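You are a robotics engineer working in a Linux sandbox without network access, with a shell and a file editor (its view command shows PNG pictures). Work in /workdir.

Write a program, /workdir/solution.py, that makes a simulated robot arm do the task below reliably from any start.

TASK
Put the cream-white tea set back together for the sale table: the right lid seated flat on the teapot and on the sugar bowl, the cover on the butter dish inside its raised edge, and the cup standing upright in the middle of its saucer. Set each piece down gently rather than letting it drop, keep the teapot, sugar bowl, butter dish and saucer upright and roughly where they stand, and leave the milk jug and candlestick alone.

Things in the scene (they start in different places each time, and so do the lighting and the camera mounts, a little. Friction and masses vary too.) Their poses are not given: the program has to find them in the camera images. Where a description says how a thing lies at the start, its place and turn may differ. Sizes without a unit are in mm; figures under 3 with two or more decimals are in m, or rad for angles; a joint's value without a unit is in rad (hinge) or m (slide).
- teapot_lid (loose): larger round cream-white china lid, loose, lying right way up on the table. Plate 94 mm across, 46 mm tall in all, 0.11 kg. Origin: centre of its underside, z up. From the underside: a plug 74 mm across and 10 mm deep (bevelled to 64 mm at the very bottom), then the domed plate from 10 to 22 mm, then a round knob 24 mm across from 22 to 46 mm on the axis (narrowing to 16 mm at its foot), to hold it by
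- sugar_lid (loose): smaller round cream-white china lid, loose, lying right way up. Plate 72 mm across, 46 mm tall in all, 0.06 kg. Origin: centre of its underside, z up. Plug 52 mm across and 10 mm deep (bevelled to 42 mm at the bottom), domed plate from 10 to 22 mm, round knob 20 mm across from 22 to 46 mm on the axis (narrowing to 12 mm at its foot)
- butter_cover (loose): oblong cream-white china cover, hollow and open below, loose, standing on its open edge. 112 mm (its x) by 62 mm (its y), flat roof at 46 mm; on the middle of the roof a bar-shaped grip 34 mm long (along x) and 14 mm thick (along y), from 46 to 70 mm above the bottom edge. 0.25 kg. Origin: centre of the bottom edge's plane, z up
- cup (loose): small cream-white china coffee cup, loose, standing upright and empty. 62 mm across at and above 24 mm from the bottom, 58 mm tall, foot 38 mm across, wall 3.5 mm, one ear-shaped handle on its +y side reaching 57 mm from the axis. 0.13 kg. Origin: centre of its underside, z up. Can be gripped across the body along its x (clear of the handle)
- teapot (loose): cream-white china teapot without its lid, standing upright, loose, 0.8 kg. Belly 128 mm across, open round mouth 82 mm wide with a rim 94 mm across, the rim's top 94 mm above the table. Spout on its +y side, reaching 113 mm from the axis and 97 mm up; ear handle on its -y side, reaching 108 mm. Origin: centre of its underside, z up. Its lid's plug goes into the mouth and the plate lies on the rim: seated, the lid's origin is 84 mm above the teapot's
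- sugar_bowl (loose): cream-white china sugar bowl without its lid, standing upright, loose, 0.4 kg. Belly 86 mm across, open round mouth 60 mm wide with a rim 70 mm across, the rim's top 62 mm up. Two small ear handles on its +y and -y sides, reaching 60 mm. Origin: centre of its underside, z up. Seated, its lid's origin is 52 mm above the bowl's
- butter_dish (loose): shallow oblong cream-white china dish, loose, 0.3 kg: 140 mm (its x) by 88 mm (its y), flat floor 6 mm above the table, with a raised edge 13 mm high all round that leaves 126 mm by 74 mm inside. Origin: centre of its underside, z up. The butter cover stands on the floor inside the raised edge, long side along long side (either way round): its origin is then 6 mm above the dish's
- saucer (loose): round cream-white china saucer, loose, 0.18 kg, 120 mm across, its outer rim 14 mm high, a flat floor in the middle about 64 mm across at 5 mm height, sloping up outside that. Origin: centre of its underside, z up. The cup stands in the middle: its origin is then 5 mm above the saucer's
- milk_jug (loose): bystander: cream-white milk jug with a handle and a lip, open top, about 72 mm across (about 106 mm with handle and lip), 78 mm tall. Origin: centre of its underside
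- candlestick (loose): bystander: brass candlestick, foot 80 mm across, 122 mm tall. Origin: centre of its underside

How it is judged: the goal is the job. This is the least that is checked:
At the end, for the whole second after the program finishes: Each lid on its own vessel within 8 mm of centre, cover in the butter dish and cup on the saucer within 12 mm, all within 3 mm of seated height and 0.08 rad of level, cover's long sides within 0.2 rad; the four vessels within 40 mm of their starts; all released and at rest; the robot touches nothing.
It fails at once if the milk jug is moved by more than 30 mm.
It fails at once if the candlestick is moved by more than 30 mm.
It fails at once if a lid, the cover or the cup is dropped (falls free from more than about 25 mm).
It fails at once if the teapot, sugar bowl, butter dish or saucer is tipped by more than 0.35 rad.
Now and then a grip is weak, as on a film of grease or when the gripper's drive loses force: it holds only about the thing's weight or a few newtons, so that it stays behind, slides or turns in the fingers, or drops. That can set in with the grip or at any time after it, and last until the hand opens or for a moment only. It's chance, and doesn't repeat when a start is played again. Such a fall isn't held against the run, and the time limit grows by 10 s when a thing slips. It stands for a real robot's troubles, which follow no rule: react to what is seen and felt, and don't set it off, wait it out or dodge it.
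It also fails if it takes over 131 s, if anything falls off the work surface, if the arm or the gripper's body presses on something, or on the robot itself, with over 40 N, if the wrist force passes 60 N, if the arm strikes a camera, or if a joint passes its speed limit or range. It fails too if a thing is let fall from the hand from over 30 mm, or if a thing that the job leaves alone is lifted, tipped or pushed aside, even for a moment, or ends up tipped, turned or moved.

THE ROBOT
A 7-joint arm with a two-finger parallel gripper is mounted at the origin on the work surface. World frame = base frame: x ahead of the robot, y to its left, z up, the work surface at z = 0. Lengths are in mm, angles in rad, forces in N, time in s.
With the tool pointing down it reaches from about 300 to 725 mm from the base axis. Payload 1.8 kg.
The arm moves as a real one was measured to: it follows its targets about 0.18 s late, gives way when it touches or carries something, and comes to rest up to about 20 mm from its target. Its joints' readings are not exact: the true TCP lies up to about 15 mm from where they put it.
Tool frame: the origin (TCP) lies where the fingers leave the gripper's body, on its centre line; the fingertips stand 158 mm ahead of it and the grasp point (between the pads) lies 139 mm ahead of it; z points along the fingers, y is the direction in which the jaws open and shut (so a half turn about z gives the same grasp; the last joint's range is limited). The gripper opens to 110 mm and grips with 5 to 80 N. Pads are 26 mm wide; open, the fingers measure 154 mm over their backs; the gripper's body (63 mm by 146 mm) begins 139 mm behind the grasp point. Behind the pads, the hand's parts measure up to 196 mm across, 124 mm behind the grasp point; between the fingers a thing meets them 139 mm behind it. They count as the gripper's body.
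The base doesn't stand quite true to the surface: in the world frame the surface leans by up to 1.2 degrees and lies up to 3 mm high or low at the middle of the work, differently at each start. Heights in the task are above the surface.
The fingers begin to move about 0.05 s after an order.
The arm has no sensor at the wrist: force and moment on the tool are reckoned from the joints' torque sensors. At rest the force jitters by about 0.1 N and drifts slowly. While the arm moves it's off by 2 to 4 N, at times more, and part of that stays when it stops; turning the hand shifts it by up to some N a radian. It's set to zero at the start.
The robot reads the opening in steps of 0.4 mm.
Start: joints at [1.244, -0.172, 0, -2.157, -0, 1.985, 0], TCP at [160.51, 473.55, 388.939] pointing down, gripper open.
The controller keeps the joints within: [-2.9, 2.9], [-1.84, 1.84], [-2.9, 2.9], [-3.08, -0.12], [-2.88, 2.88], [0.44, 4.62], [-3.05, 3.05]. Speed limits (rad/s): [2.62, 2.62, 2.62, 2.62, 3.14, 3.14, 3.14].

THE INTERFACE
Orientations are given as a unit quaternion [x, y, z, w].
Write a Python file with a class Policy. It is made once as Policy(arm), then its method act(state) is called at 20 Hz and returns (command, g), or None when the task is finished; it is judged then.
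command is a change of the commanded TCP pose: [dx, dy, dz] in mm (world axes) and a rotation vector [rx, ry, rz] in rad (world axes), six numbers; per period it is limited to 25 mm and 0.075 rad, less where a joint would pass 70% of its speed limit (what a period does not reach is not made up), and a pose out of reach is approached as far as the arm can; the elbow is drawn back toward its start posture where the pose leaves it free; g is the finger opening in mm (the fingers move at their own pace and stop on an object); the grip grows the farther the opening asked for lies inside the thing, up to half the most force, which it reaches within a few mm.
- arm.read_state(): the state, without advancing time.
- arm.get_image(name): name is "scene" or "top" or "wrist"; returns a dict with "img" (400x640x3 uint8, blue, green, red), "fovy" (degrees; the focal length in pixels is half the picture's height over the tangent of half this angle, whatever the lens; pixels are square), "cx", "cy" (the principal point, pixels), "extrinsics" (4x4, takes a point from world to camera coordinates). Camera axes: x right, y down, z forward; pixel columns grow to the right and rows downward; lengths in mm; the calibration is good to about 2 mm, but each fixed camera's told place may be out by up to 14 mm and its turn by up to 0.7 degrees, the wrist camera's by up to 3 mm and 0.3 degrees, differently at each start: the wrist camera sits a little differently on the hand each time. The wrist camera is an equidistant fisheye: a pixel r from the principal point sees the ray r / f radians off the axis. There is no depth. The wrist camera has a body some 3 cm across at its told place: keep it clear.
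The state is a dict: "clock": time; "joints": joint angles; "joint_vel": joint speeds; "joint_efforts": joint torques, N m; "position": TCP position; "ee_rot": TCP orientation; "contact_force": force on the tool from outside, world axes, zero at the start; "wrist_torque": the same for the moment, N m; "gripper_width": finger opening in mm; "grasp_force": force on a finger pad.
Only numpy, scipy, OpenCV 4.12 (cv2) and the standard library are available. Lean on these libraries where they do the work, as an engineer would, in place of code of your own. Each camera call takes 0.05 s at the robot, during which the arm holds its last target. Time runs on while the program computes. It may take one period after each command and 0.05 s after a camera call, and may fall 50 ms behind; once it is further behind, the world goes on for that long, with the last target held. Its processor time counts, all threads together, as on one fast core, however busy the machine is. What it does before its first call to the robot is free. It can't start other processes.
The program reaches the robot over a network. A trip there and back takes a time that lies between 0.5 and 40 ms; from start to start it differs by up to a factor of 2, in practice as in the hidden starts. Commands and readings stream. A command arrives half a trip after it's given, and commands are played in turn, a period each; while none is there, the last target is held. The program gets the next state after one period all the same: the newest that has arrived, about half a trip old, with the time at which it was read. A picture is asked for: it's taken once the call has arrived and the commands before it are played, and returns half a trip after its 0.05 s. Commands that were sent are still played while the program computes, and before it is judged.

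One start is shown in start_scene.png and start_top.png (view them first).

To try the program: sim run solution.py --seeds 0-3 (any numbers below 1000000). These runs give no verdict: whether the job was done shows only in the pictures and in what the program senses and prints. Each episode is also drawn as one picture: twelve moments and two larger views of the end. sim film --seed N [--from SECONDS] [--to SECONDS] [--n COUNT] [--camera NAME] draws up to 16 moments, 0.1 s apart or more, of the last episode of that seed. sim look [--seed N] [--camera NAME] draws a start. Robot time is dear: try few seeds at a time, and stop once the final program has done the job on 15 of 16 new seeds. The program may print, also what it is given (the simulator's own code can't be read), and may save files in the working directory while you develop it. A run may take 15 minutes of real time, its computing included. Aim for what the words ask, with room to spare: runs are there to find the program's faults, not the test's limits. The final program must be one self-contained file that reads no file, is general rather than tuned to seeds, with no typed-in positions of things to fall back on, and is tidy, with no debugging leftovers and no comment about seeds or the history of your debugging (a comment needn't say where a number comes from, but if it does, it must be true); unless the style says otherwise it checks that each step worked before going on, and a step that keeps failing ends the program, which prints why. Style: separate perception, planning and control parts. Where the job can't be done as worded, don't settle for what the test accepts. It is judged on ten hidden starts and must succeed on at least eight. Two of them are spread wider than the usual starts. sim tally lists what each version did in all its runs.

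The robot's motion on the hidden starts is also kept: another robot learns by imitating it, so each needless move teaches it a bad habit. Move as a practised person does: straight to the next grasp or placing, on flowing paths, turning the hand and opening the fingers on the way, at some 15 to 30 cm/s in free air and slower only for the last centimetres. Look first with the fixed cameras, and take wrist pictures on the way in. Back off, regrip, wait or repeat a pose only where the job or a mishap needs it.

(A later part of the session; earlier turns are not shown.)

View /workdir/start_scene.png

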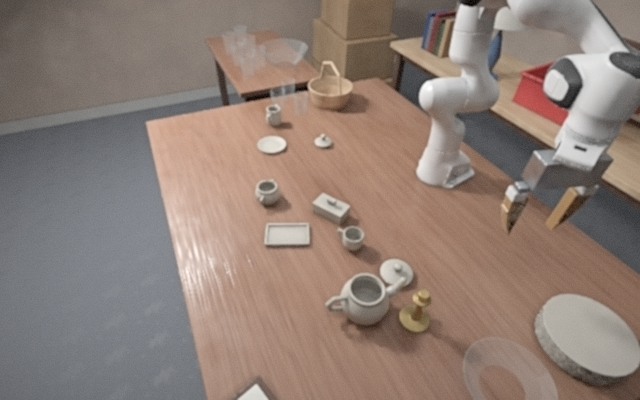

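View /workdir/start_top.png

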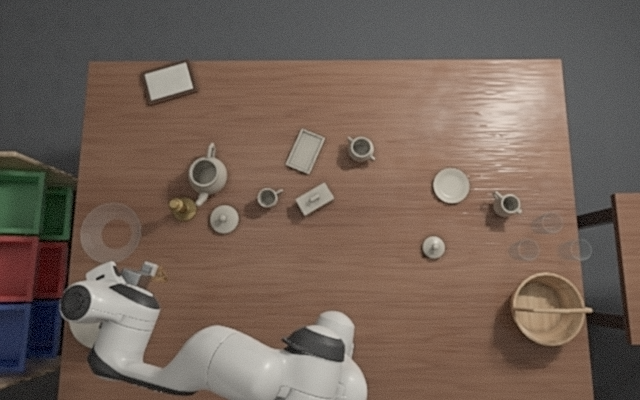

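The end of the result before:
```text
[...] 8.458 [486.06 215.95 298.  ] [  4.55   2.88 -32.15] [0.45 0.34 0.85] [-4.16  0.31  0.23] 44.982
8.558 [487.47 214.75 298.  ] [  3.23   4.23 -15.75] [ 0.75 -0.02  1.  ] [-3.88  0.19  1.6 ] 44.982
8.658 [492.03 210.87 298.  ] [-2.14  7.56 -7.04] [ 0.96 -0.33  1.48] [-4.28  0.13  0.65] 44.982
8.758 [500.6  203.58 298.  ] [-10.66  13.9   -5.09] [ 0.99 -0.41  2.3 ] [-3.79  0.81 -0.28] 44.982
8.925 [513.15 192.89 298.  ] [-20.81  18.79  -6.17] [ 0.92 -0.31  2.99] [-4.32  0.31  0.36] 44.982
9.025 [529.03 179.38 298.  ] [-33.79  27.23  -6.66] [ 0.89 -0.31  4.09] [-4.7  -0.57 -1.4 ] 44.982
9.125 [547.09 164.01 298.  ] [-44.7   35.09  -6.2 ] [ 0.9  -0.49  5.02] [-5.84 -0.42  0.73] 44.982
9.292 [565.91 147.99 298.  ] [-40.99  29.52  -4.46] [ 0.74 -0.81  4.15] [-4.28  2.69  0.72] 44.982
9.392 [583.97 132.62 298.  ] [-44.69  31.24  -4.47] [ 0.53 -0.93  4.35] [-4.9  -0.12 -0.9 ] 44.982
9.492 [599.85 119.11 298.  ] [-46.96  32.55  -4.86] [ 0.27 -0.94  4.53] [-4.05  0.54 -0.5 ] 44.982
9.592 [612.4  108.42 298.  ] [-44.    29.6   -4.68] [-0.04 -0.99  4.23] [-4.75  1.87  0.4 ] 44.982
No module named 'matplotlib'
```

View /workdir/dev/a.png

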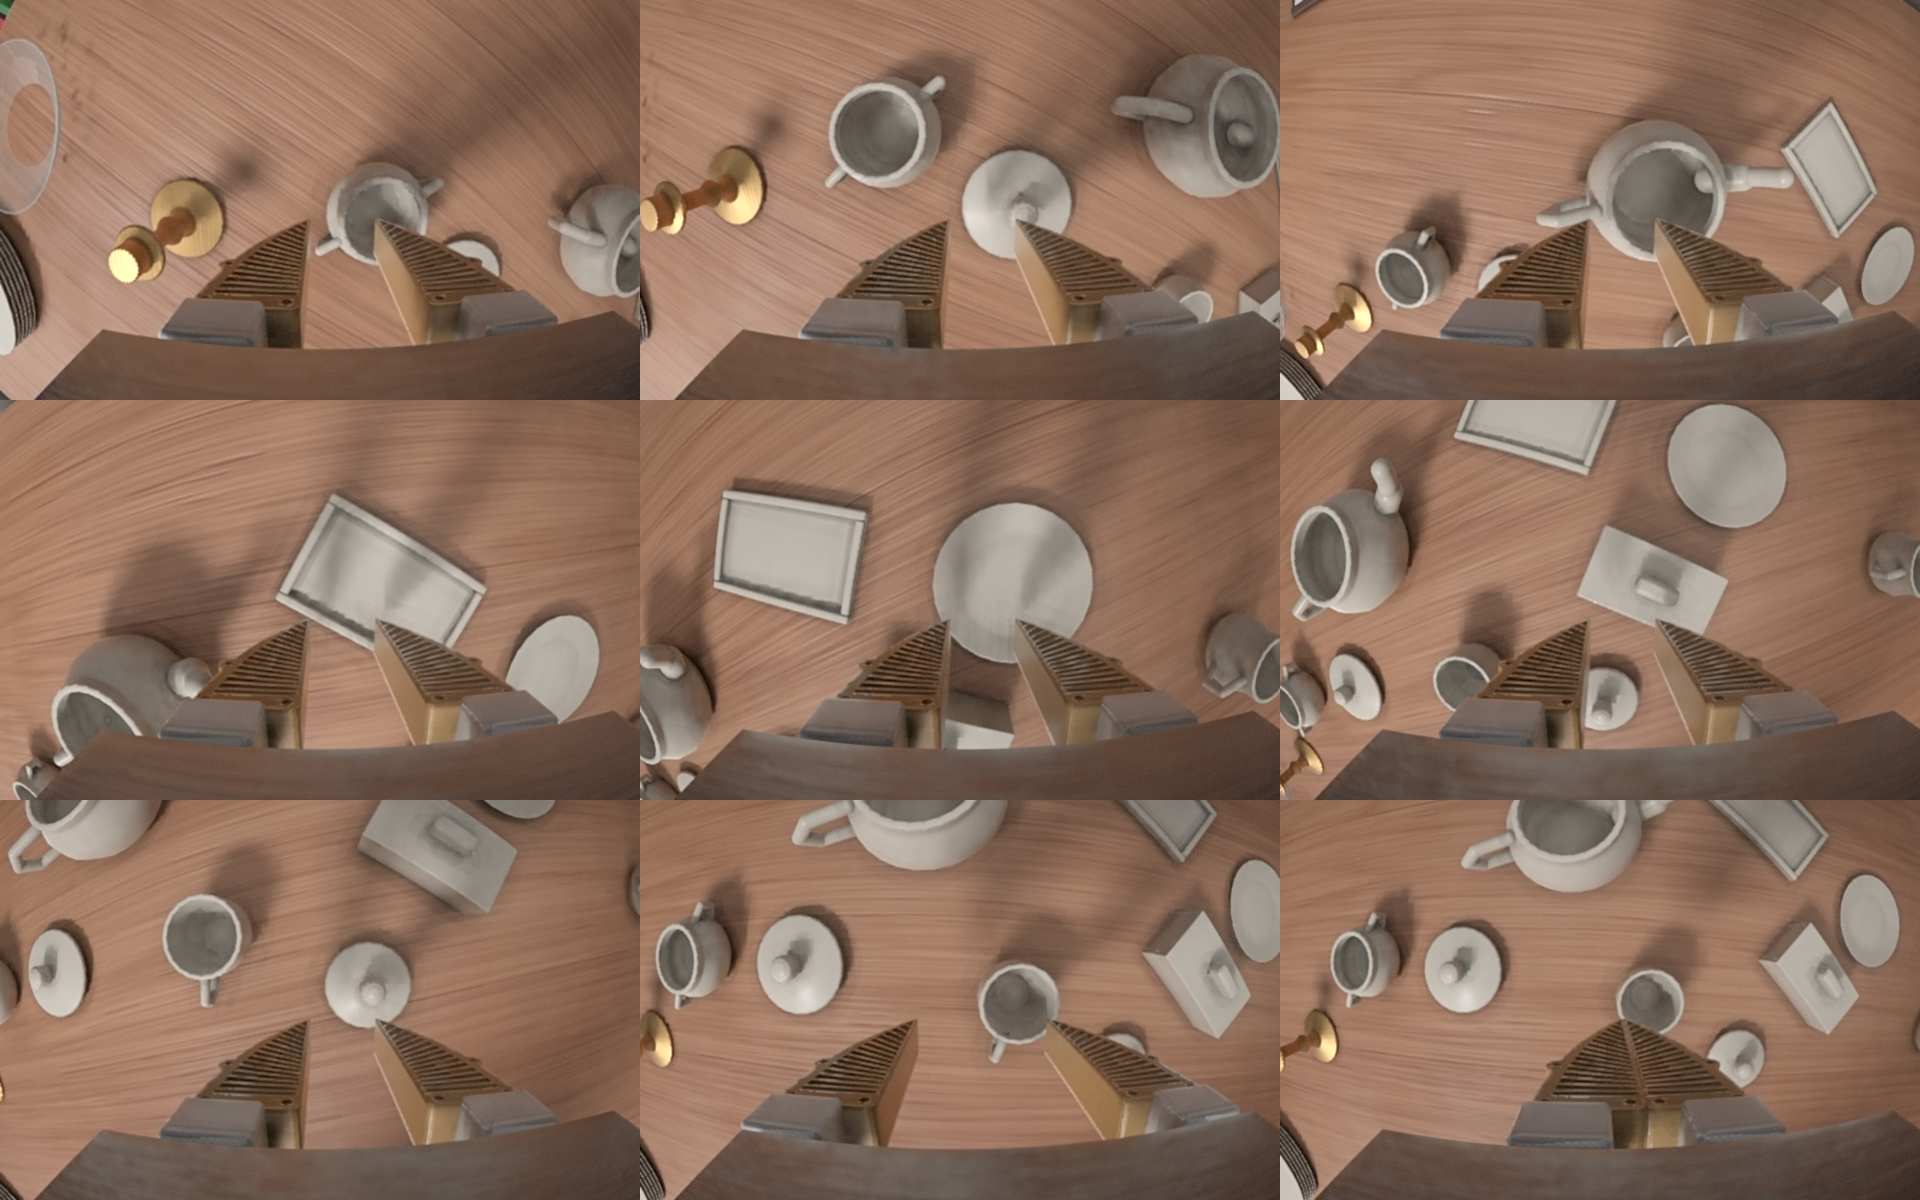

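```bash
cd /workdir/dev; cat > kin.py <<'E'
import numpy as np
from scipy.spatial.transform import Rotation as R
DH=[(0,333,0),(0,0,-1),(0,316,1),(82.5,0,1),(-82.5,384,-1),(0,0,1),(88,0,1)]
def chain(q):
    T=np.eye(4);out=[]
    for (a,d,al),t in zip(DH,q):
        ca,sa=(1,0) if al==0 else (0,al);c,s=np.cos(t),np.sin(t)
        T=T@np.array([[c,-s,0,a],[s*ca,c*ca,-sa,-d*sa],[s*sa,c*sa,ca,d*ca],[0,0,0,1]]);out.append(T)
    return out
def pose(st):
    T=np.eye(4);T[:3,:3]=R.from_quat(st['ee_rot']).as_matrix();T[:3,3]=st['position'];return T
E
python3 - <<'E'
import pickle,numpy as np,cv2
from kin import *
np.set_printoptions(precision=3,suppress=True,linewidth=200)
log,im,det=pickle.load(open('fly.pkl','rb'))
for k in (0,100,300): X=np.linalg.inv(chain(log[k][0]['joints'])[-1])@pose(log[k][0]);print(X)
def fk(q):
    c=chain(q);T=c[-1]@X
    J=np.array([np.r_[np.cross(f[:3,2],T[:3,3]-f[:3,3]),f[:3,2]] for f in c]).T
    return T,J
t=np.array([l[0]['clock'] for l in log]);Q=np.array([l[0]['joints'] for l in log]);V=np.array([l[0]['joint_vel'] for l in log])
q0=np.array([1.244, -0.172, 0, -2.157, -0, 1.985, 0]);q=q0.copy();C=[]
for st,p,y,g in log:
    Rc=R.from_euler('z',y)*R.from_euler('x',np.pi)
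    for _ in range(4):
        T,J=fk(q);e=np.r_[p-T[:3,3],(Rc*R.from_matrix(T[:3,:3]).inv()).as_rotvec()]
        Jp=np.linalg.pinv(J);q=q+Jp@e+0.05*(np.eye(7)-Jp@J)@(q0-q)
    C.append(q.copy())
C=np.array(C);pickle.dump((t,Q,V,C),open('j.pkl','wb'))
img=np.full((1400,1800,3),255,np.uint8)
for j in range(7):
    y0=100+200*j;cv2.line(img,(0,y0),(1800,y0),(200,200,200))
    Cd=np.interp(t-0.22,t,C[:,j])
    cv2.polylines(img,[np.c_[t*50,y0-np.degrees(Q[:,j]-Cd)*50].astype(np.int32)],0,(0,0,255))
    cv2.polylines(img,[np.c_[t*50,y0-V[:,j]*150].astype(np.int32)],0,(255,0,0))
cv2.imwrite('a.png',img)
# wrist extrinsics vs state
for d in im[:8]:
    Cc=np.linalg.inv(pose(d['st']))@np.linalg.inv(d['extrinsics']);print(d['t0'],d['st']['clock'],Cc[:3,3])
E
```

View /workdir/dev/a.png

```text
[[  1.    0.    0.    0. ]
 [ -0.    1.   -0.   -0. ]
 [ -0.    0.    1.  190.5]
 [  0.    0.    0.    1. ]]
[[  1.    0.    0.    0. ]
 [ -0.    1.   -0.   -0. ]
 [ -0.    0.    1.  190.5]
 [  0.    0.    0.    1. ]]
[[  1.   -0.   -0.    0. ]
 [  0.    1.   -0.   -0. ]
 [  0.    0.    1.  190.5]
 [  0.    0.    0.    1. ]]
0.5583 0.625 [ 68.59  -19.852 -64.026]
0.975 1.0417 [ 65.523 -39.653 -68.049]
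1.3917 1.4583 [ 60.725 -38.781 -68.41 ]
1.8083 1.875 [ 64.368 -21.911 -65.662]
2.425 2.4917 [ 68.576 -16.944 -63.764]
3.6917 3.7583 [ 68.601 -16.834 -63.751]
4.6583 4.725 [ 68.743 -17.746 -63.924]
5.075 5.1417 [ 71.796 -22.776 -64.376]
```

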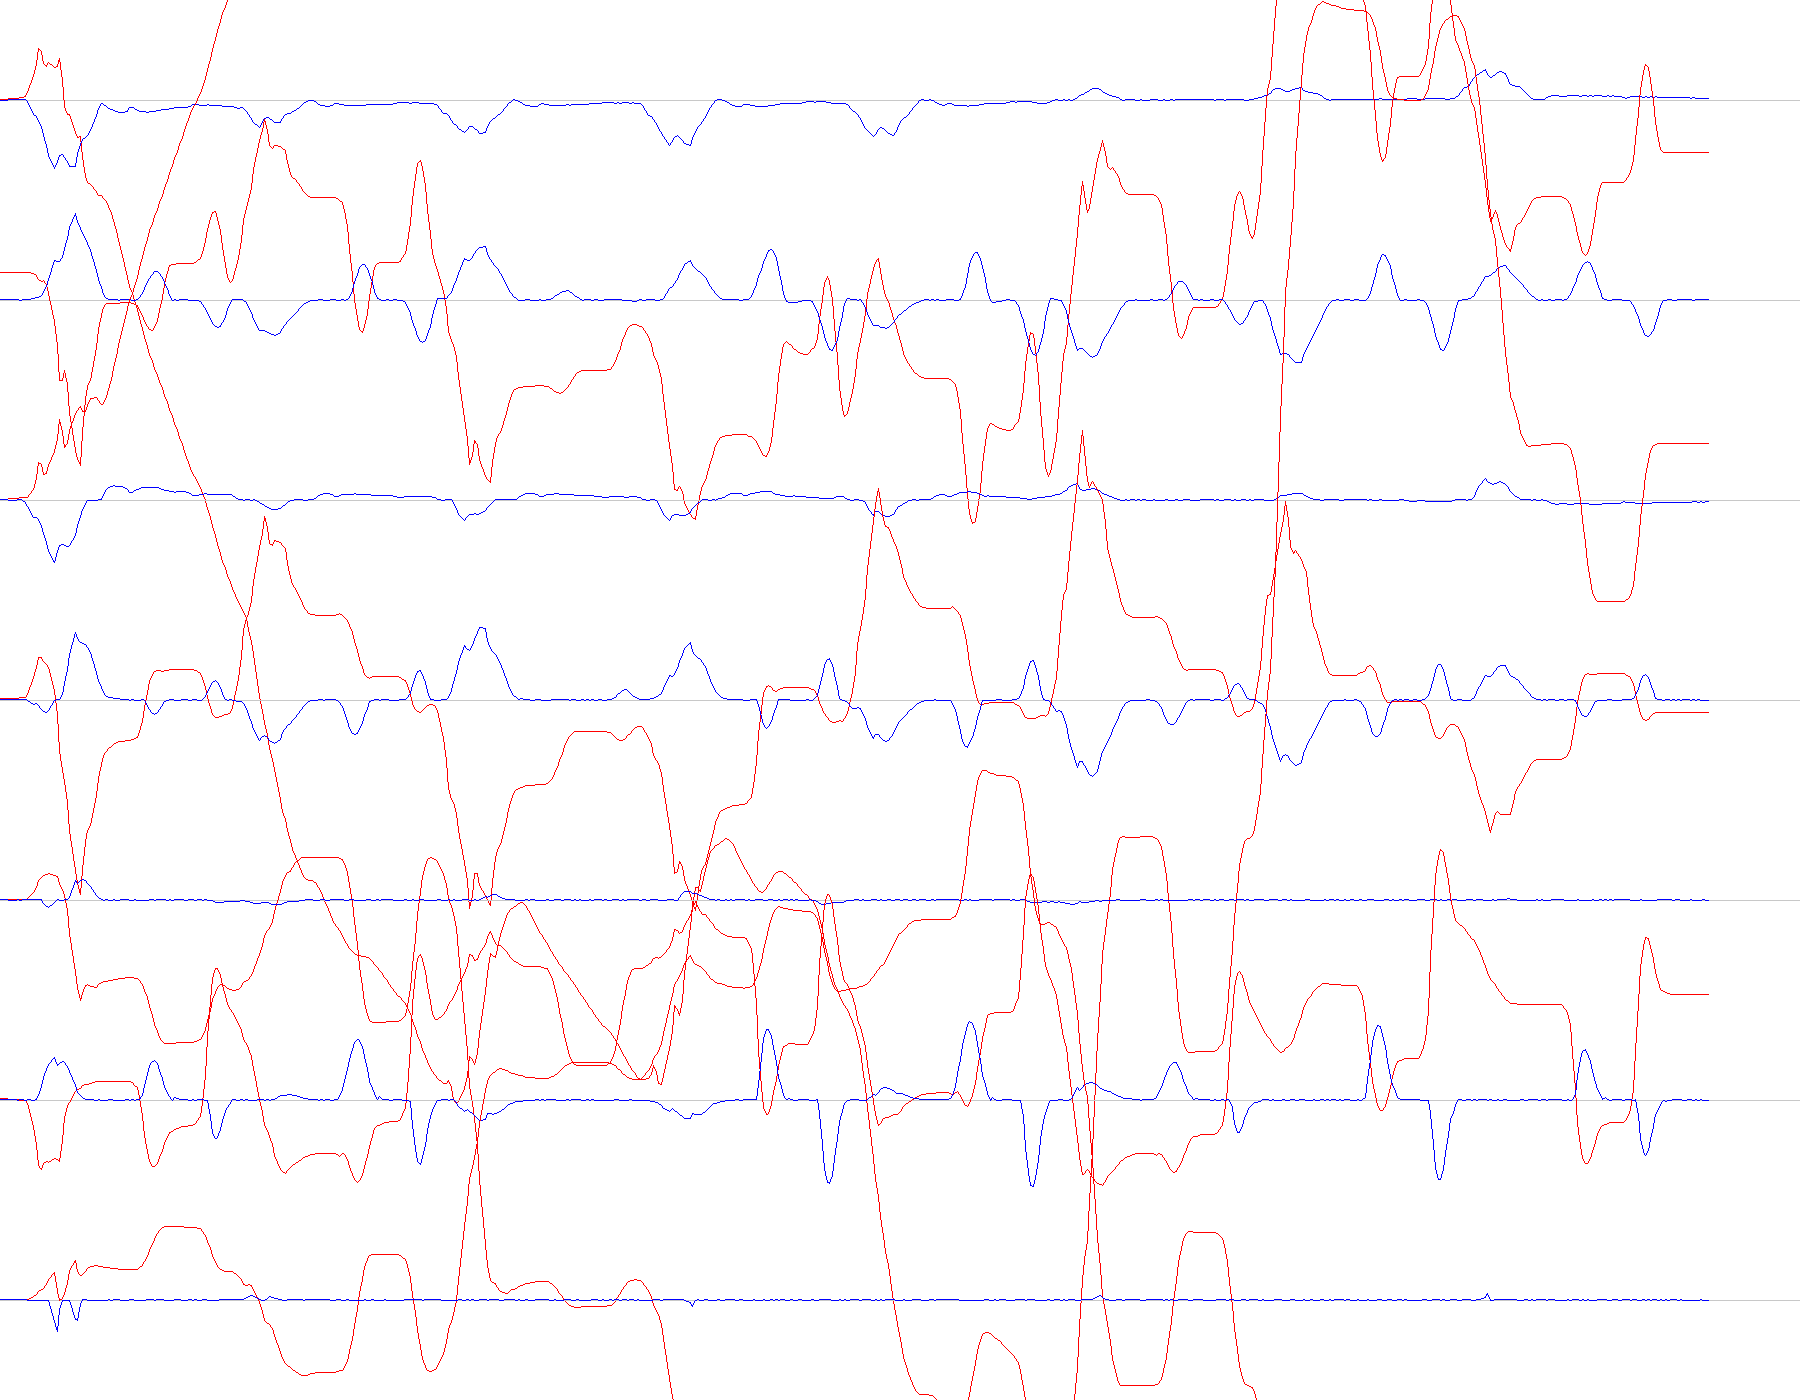

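```bash
cd /workdir/dev; cat >> kin.py <<'E'
X=np.eye(4);X[2,3]=190.5
def fk(q):
    c=chain(q);T=c[-1]@X
    J=np.array([np.r_[np.cross(f[:3,2],T[:3,3]-f[:3,3]),f[:3,2]] for f in c]).T
    return T,J
E
python3 - <<'E'
import pickle,numpy as np,cv2
from kin import *
from scipy.optimize import least_squares
np.set_printoptions(precision=3,suppress=True,linewidth=200)
log,im,det=pickle.load(open('fly.pkl','rb'))
t=np.array([l[0]['clock'] for l in log]);Q=np.array([l[0]['joints'] for l in log]);V=np.array([l[0]['joint_vel'] for l in log])
C=[]
for st,p,y,g in log:
    Rc=R.from_euler('z',y)*R.from_euler('x',np.pi);q=st['joints'].copy()
    for _ in range(4):
        T,J=fk(q);e=np.r_[p-T[:3,3],(Rc*R.from_matrix(T[:3,:3]).inv()).as_rotvec()]
        q=q+np.linalg.pinv(J)@e
    C.append(q.copy())
C=np.array(C)
tt=np.arange(0,t[-1],0.005)
def sim(x,j):
    d,w,z,f,b=x;c=np.interp(tt-d,t,C[:,j])+b;q=Q[0,j];v=0;o=[]
    for ci in c:
        a=w*w*(ci-q)-2*z*w*v;v2=v+a*.005;m=abs(f)*w*w*.005
        v=np.sign(v2)*max(abs(v2)-m,0);q+=v*.005;o.append(q)
    return np.interp(t,tt,o)
img=np.full((1400,1800,3),255,np.uint8)
for j in range(7):
    r=least_squares(lambda x:sim(x,j)-Q[:,j],[.05,10,.9,.005,0],x_scale=[.02,2,.2,.002,.002],diff_step=1e-2,max_nfev=25,bounds=([0,2,.2,0,-.1],[.3,60,4,.1,.1]))
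    print(j,r.x,'lag',r.x[0]+2*r.x[2]/r.x[1],'fric deg',np.degrees(r.x[3]),'rms',np.degrees(r.fun.std()))
    y0=100+200*j;cv2.line(img,(0,y0),(1800,y0),(200,200,200))
    Cd=np.interp(t-0.22,t,C[:,j])
    cv2.polylines(img,[np.c_[t*50,y0-np.degrees(Q[:,j]-Cd)*50].astype(np.int32)],0,(0,0,255))
    cv2.polylines(img,[np.c_[t*50,y0-np.degrees(r.fun+Q[:,j]-Cd)*50].astype(np.int32)],0,(0,160,0))
    cv2.polylines(img,[np.c_[t*50,y0-V[:,j]*150].astype(np.int32)],0,(255,0,0))
cv2.imwrite('a.png',img)
# reach with tool down
for z in (160,200,230,270,300,330,360):
    q=np.array([0,.5,0,-1.5,0,2,0.]);best=0
    for r in range(600,900,4):
        for _ in range(8):
            T,J=fk(q);e=np.r_[np.array([r,0,z])-T[:3,3],(R.from_euler('x',np.pi)*R.from_matrix(T[:3,:3]).inv()).as_rotvec()];q=q+np.linalg.pinv(J)@e
        if np.abs(e).max()>.1:break
        best=r
    print(z,best)
E
```

View /workdir/dev/a.png

```text
0 [ 0.023  6.535  0.599  0.    -0.003] lag 0.20653316618822667 fric deg 4.8164876032552894e-11 rms 0.32068714609087223
1 [ 0.256 11.78   0.3    0.015  0.019] lag 0.30739399500484405 fric deg 0.8428641174934633 rms 0.577726797328925
2 [0.    5.965 0.788 0.    0.004] lag 0.2645325946689523 fric deg 9.561110510323415e-16 rms 0.46587768061366625
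3 [ 0.183 31.508  2.682  0.014  0.002] lag 0.35311502291390195 fric deg 0.7884704956233219 rms 0.7001645884208018
4 [ 0.027 16.733  2.042  0.02  -0.003] lag 0.2709775492270704 fric deg 1.1219468332968934 rms 0.22518486743804317
5 [0.111 9.183 0.543 0.028 0.01 ] lag 0.22905091617626056 fric deg 1.6056478623653205 rms 0.3115918705957831
6 [ 0.03  23.749  1.194  0.019 -0.007] lag 0.13034984366683428 fric deg 1.1007960225769773 rms 0.10102670990535925
160 804
200 804
230 800
270 792
300 788
330 780
360 772
```

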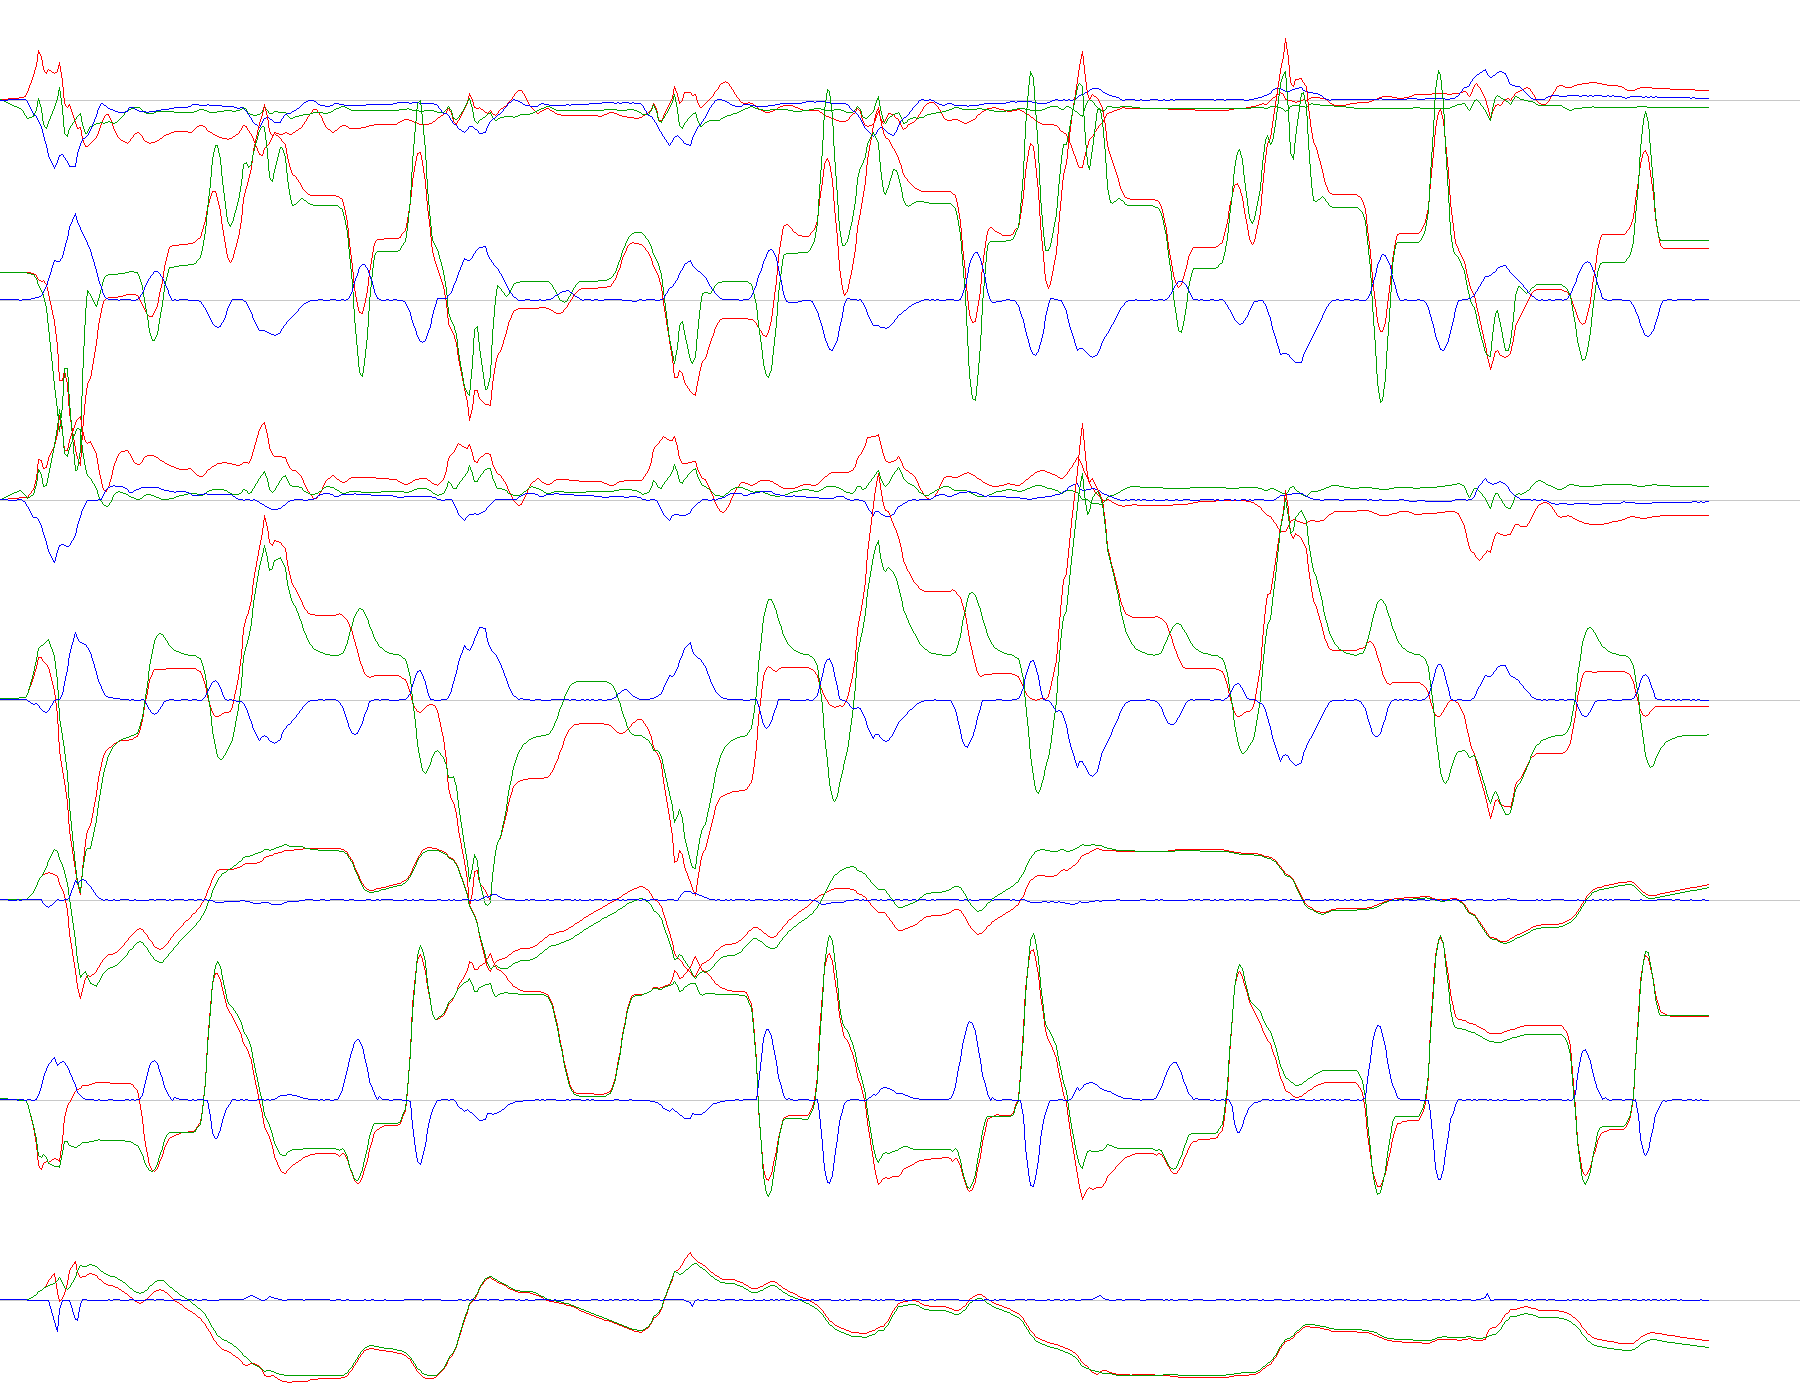

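```bash
cd /workdir/dev; cat > ident.py <<'E'
import pickle,numpy as np,cv2
from kin import *
from scipy.optimize import least_squares
np.set_printoptions(precision=3,suppress=True,linewidth=200)
log,im,det=pickle.load(open('fly.pkl','rb'))
t=np.array([l[0]['clock'] for l in log]);Q=np.array([l[0]['joints'] for l in log]);V=np.array([l[0]['joint_vel'] for l in log])
P=np.array([l[1] for l in log]);Y=np.array([l[2] for l in log])
Kq=np.diag([40,30,50,25,35,25,10.]);Dq=np.diag([4,6,5,5,3,2,1.])
A=np.gradient(V,t,axis=0)
def data(d):
    E=[];Js=[]
    for k in range(len(t)):
        p=np.array([np.interp(t[k]-d,t,P[:,i]) for i in range(3)]);y=np.interp(t[k]-d,t,Y)
        Rc=R.from_euler('z',y)*R.from_euler('x',np.pi);q=Q[k].copy()
        for _ in range(2):
            T,J=fk(q);e=np.r_[p-T[:3,3],(Rc*R.from_matrix(T[:3,:3]).inv()).as_rotvec()];q=q+np.linalg.pinv(J)@e
        T,J=fk(Q[k]);J=J.copy()
        E.append(q-Q[k]);Js.append((J,T[:3,2]))
    return np.array(E),Js
for d in (0.03,0.06,0.09,0.12):
  E,Js=data(d)
  for kx,kr,off in ((400,15,83.5),(750,15,83.5),(750,15,0),(1500,15,83.5)):
    tau=[]
    for k in range(len(t)):
        J,z=Js[k];J=J.copy();J[:3]=(J[:3]+np.cross(J[3:].T,-off*z).T)/1000
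        tau.append((Kq+J.T@np.diag([kx]*3+[kr]*3)@J)@E[k]-(Dq+J.T@np.diag([37]*3+[2]*3)@J)@V[k])
    tau=np.array(tau);o=[]
    for j in (1,3,5):
        m=abs(V[:,j])>0.02;X_=np.c_[np.sign(V[m,j]),np.ones(m.sum()),V[m,j],A[m][:,[1,3,5]]];c=np.linalg.lstsq(X_,tau[m,j],rcond=None)[0];o.append((c,round((X_@c-tau[m,j]).std(),3)))
    print(d,kx,off,*o)
E
python3 ident.py
```

```text
0.03 400 83.5 (array([ 2.394, -2.389,  2.34 ,  4.459, -2.032, -0.08 ]), np.float64(1.534)) (array([ 1.866,  1.048,  2.537, -1.849,  2.679,  0.147]), np.float64(0.815)) (array([ 0.738,  0.072,  0.684, -0.312,  0.418,  0.38 ]), np.float64(0.164))
0.03 750 83.5 (array([ 4.326, -3.912,  8.846,  7.81 , -3.37 , -0.22 ]), np.float64(3.919)) (array([ 4.172,  1.993,  3.626, -4.971,  5.268,  1.152]), np.float64(2.389)) (array([ 0.285,  0.309, -0.639, -0.643,  0.846,  0.404]), np.float64(0.507))
0.03 750 0 (array([ 4.176, -3.752,  6.201,  7.859, -3.709, -0.409]), np.float64(4.29)) (array([ 4.014,  1.995,  7.597, -4.483,  5.615,  1.136]), np.float64(2.144)) (array([-0.329,  0.431,  1.813, -1.474,  1.897,  1.153]), np.float64(1.141))
0.03 1500 83.5 (array([ 8.467, -7.176, 22.788, 14.99 , -6.237, -0.52 ]), np.float64(9.507)) (array([  9.115,   4.018,   5.961, -11.659,  10.817,   3.308]), np.float64(6.059)) (array([-0.685,  0.819, -3.472, -1.353,  1.763,  0.454]), np.float64(1.298))
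0.06 400 83.5 (array([ 1.992, -2.39 ,  2.406,  3.994, -1.86 , -0.108]), np.float64(1.195)) (array([ 1.583,  1.073,  2.155, -1.73 ,  2.287,  0.172]), np.float64(0.617)) (array([ 0.744,  0.051,  0.521, -0.267,  0.353,  0.302]), np.float64(0.12))
0.06 750 83.5 (array([ 3.637, -3.912,  9.206,  6.989, -2.976, -0.219]), np.float64(3.376)) (array([ 3.681,  2.039,  3.314, -4.687,  4.628,  1.203]), np.float64(2.098)) (array([ 0.333,  0.285, -0.753, -0.591,  0.73 ,  0.339]), np.float64(0.435))
0.06 750 0 (array([ 3.503, -3.756,  6.751,  7.031, -3.233, -0.368]), np.float64(3.727)) (array([ 3.52 ,  2.033,  6.897, -4.265,  4.913,  1.175]), np.float64(1.849)) (array([-0.219,  0.379,  1.503, -1.345,  1.642,  0.996]), np.float64(0.999))
0.06 1500 83.5 (array([ 7.161, -7.174, 23.777, 13.406, -5.368, -0.457]), np.float64(8.501)) (array([  8.176,   4.11 ,   5.797, -11.021,   9.644,   3.413]), np.float64(5.528)) (array([-0.548,  0.786, -3.482, -1.286,  1.538,  0.42 ]), np.float64(1.153))
0.09 400 83.5 (array([ 1.595, -2.39 ,  2.223,  3.521, -1.714, -0.194]), np.float64(0.881)) (array([ 1.293,  1.09 ,  1.715, -1.481,  1.804,  0.136]), np.float64(0.434)) (array([ 0.755,  0.032,  0.314, -0.219,  0.28 ,  0.216]), np.float64(0.08))
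0.09 750 83.5 (array([ 2.954, -3.912,  9.138,  6.15 , -2.624, -0.315]), np.float64(2.816)) (array([ 3.174,  2.073,  2.909, -4.179,  3.835,  1.15 ]), np.float64(1.778)) (array([ 0.382,  0.261, -0.853, -0.536,  0.606,  0.271]), np.float64(0.367))
0.09 750 0 (array([ 2.833, -3.76 ,  6.879,  6.183, -2.797, -0.422]), np.float64(3.136)) (array([ 3.012,  2.056,  6.097, -3.817,  4.053,  1.104]), np.float64(1.541)) (array([-0.103,  0.327,  1.206, -1.208,  1.366,  0.828]), np.float64(0.867))
0.09 1500 83.5 (array([ 5.864, -7.174, 23.958, 11.785, -4.574, -0.577]), np.float64(7.429)) (array([ 7.204,  4.178,  5.469, -9.961,  8.187,  3.324]), np.float64(4.916)) (array([-0.417,  0.752, -3.355, -1.216,  1.303,  0.39 ]), np.float64(1.017))
0.12 400 83.5 (array([ 1.23 , -2.391,  1.665,  3.029, -1.57 , -0.291]), np.float64(0.649)) (array([ 1.002,  1.1  ,  1.174, -1.116,  1.267,  0.031]), np.float64(0.298)) (array([ 0.769,  0.016,  0.066, -0.177,  0.213,  0.135]), np.float64(0.048))
0.12 750 83.5 (array([ 2.322, -3.914,  8.437,  5.283, -2.286, -0.438]), np.float64(2.247)) (array([ 2.661,  2.093,  2.344, -3.47 ,  2.941,  0.975]), np.float64(1.412)) (array([ 0.43 ,  0.238, -0.932, -0.486,  0.489,  0.21 ]), np.float64(0.301))
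0.12 750 0 (array([ 2.21 , -3.766,  6.39 ,  5.308, -2.385, -0.507]), np.float64(2.522)) (array([ 2.502,  2.067,  5.121, -3.166,  3.098,  0.915]), np.float64(1.199)) (array([ 0.012,  0.277,  0.935, -1.079,  1.104,  0.671]), np.float64(0.742))
0.12 1500 83.5 (array([ 4.661, -7.176, 22.95 , 10.113, -3.821, -0.752]), np.float64(6.289)) (array([ 6.215,  4.22 ,  4.851, -8.515,  6.528,  2.997]), np.float64(4.191)) (array([-0.297,  0.715, -3.071, -1.148,  1.081,  0.37 ]), np.float64(0.887))
```

```bash
cd /workdir/dev; sed -i 's/for d in (0.03.*/for d in (0.13,0.145,0.16):/; s/for kx,kr,off in .*/for kx,kr,off in ((400,15,83.5),(300,15,83.5),(400,15,60)):/; s/for j in (1,3,5):/for j in range(7):/; s/A\[m\]\[:,\[1,3,5\]\]/A[m][:,[1,3,5] if j%2 else [0,2]]/; s/print(d,kx,off,\*o)/print(d,kx,off,*o,sep="\\n   ")/' ident.py; python3 ident.py
```

```text
0.13
   400
   83.5
   (array([-0.025,  0.088,  6.712,  1.475,  0.727]), np.float64(0.564))
   (array([ 1.117, -2.392,  1.381,  2.854, -1.51 , -0.317]), np.float64(0.601))
   (array([-0.21 , -0.444, 11.127,  0.26 ,  1.357]), np.float64(0.655))
   (array([ 0.907,  1.103,  0.936, -0.989,  1.095, -0.003]), np.float64(0.276))
   (array([0.591, 0.139, 0.278, 0.081, 0.249]), np.float64(0.139))
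   (array([ 0.774,  0.011, -0.022, -0.167,  0.195,  0.112]), np.float64(0.041))
   (array([ 0.416,  0.08 , -2.389, -0.006,  0.034]), np.float64(0.097))
0.13
   300
   83.5
   (array([0.111, 0.048, 0.145, 1.145, 0.559]), np.float64(0.414))
   (array([ 0.829, -1.957, -0.524,  2.247, -1.324, -0.273]), np.float64(0.683))
   (array([-0.201, -0.198,  3.427,  0.356,  1.134]), np.float64(0.455))
   (array([ 0.455,  0.818,  0.612, -0.352,  0.651, -0.265]), np.float64(0.445))
   (array([0.6  , 0.203, 1.098, 0.011, 0.182]), np.float64(0.138))
   (array([ 0.868, -0.052,  0.245, -0.079,  0.119,  0.088]), np.float64(0.075))
   (array([ 0.416,  0.08 , -2.389, -0.006,  0.034]), np.float64(0.097))
0.13
   400
   60
   (array([-0.036,  0.085,  6.685,  1.512,  0.744]), np.float64(0.572))
   (array([ 1.098, -2.369,  1.153,  2.846, -1.514, -0.319]), np.float64(0.596))
   (array([-0.211, -0.441, 11.136,  0.25 ,  1.402]), np.float64(0.652))
   (array([ 0.888,  1.094,  1.233, -0.952,  1.114, -0.011]), np.float64(0.292))
   (array([0.597, 0.119, 0.018, 0.132, 0.288]), np.float64(0.144))
   (array([ 0.721,  0.009,  0.223, -0.237,  0.27 ,  0.169]), np.float64(0.075))
   (array([ 0.416,  0.08 , -2.389, -0.006,  0.034]), np.float64(0.097))
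0.145
   400
   83.5
   (array([0.078, 0.082, 2.685, 1.114, 0.528]), np.float64(0.533))
   (array([ 0.947, -2.393,  0.957,  2.592, -1.419, -0.355]), np.float64(0.576))
   (array([-0.205, -0.294,  6.343,  0.098,  1.151]), np.float64(0.581))
   (array([ 0.766,  1.108,  0.579, -0.799,  0.839, -0.054]), np.float64(0.286))
   (array([0.587, 0.147, 0.042, 0.078, 0.203]), np.float64(0.136))
   (array([ 0.781,  0.003, -0.154, -0.151,  0.167,  0.077]), np.float64(0.038))
   (array([ 0.451,  0.041, -2.027,  0.103, -0.038]), np.float64(0.109))
0.145
   300
   83.5
   (array([ 0.194,  0.042, -3.107,  0.854,  0.398]), np.float64(0.408))
   (array([ 0.695, -1.958, -0.904,  2.041, -1.262, -0.308]), np.float64(0.737))
   (array([-0.193, -0.079, -0.496,  0.224,  0.966]), np.float64(0.439))
   (array([ 0.345,  0.822,  0.27 , -0.214,  0.446, -0.304]), np.float64(0.502))
   (array([0.595, 0.204, 0.738, 0.019, 0.146]), np.float64(0.137))
   (array([ 0.87 , -0.059,  0.084, -0.064,  0.098,  0.05 ]), np.float64(0.086))
   (array([ 0.451,  0.041, -2.027,  0.103, -0.038]), np.float64(0.109))
0.145
   400
   60
   (array([0.067, 0.079, 2.663, 1.151, 0.544]), np.float64(0.542))
   (array([ 0.929, -2.371,  0.748,  2.585, -1.42 , -0.356]), np.float64(0.562))
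   (array([-0.209, -0.29 ,  6.38 ,  0.088,  1.196]), np.float64(0.581))
   (array([ 0.747,  1.099,  0.841, -0.768,  0.855, -0.061]), np.float64(0.311))
   (array([ 0.595,  0.14 , -0.032,  0.113,  0.228]), np.float64(0.137))
   (array([ 0.733, -0.001,  0.077, -0.216,  0.233,  0.128]), np.float64(0.059))
   (array([ 0.451,  0.041, -2.027,  0.103, -0.038]), np.float64(0.109))
0.16
   400
   83.5
   (array([ 0.181,  0.074, -1.178,  0.798,  0.377]), np.float64(0.522))
   (array([ 0.801, -2.395,  0.336,  2.33 , -1.335, -0.385]), np.float64(0.62))
   (array([-0.201, -0.155,  1.806, -0.082,  1.027]), np.float64(0.541))
   (array([ 0.621,  1.108,  0.2  , -0.573,  0.579, -0.135]), np.float64(0.355))
   (array([ 0.584,  0.156, -0.228,  0.071,  0.165]), np.float64(0.135))
   (array([ 0.789, -0.003, -0.305, -0.139,  0.145,  0.048]), np.float64(0.046))
   (array([ 0.489,  0.001, -1.661,  0.209, -0.104]), np.float64(0.127))
0.16
   300
   83.5
   (array([ 0.277,  0.035, -6.227,  0.599,  0.276]), np.float64(0.416))
   (array([ 0.581, -1.959, -1.44 ,  1.835, -1.203, -0.335]), np.float64(0.83))
   (array([-0.186,  0.032, -4.216,  0.079,  0.864]), np.float64(0.455))
   (array([ 0.233,  0.822, -0.09 , -0.049,  0.24 , -0.366]), np.float64(0.587))
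   (array([0.591, 0.204, 0.35 , 0.023, 0.118]), np.float64(0.138))
   (array([ 0.875, -0.064, -0.103, -0.054,  0.08 ,  0.018]), np.float64(0.099))
   (array([ 0.489,  0.001, -1.661,  0.209, -0.104]), np.float64(0.127))
0.16
   400
   60
   (array([ 0.17 ,  0.072, -1.196,  0.835,  0.393]), np.float64(0.53))
   (array([ 0.783, -2.373,  0.146,  2.323, -1.332, -0.384]), np.float64(0.599))
   (array([-0.207, -0.148,  1.869, -0.091,  1.074]), np.float64(0.546))
   (array([ 0.603,  1.098,  0.427, -0.547,  0.594, -0.142]), np.float64(0.385))
   (array([ 0.593,  0.161, -0.122,  0.09 ,  0.177]), np.float64(0.132))
   (array([ 0.746, -0.009, -0.088, -0.199,  0.202,  0.093]), np.float64(0.05))
   (array([ 0.489,  0.001, -1.661,  0.209, -0.104]), np.float64(0.127))
```

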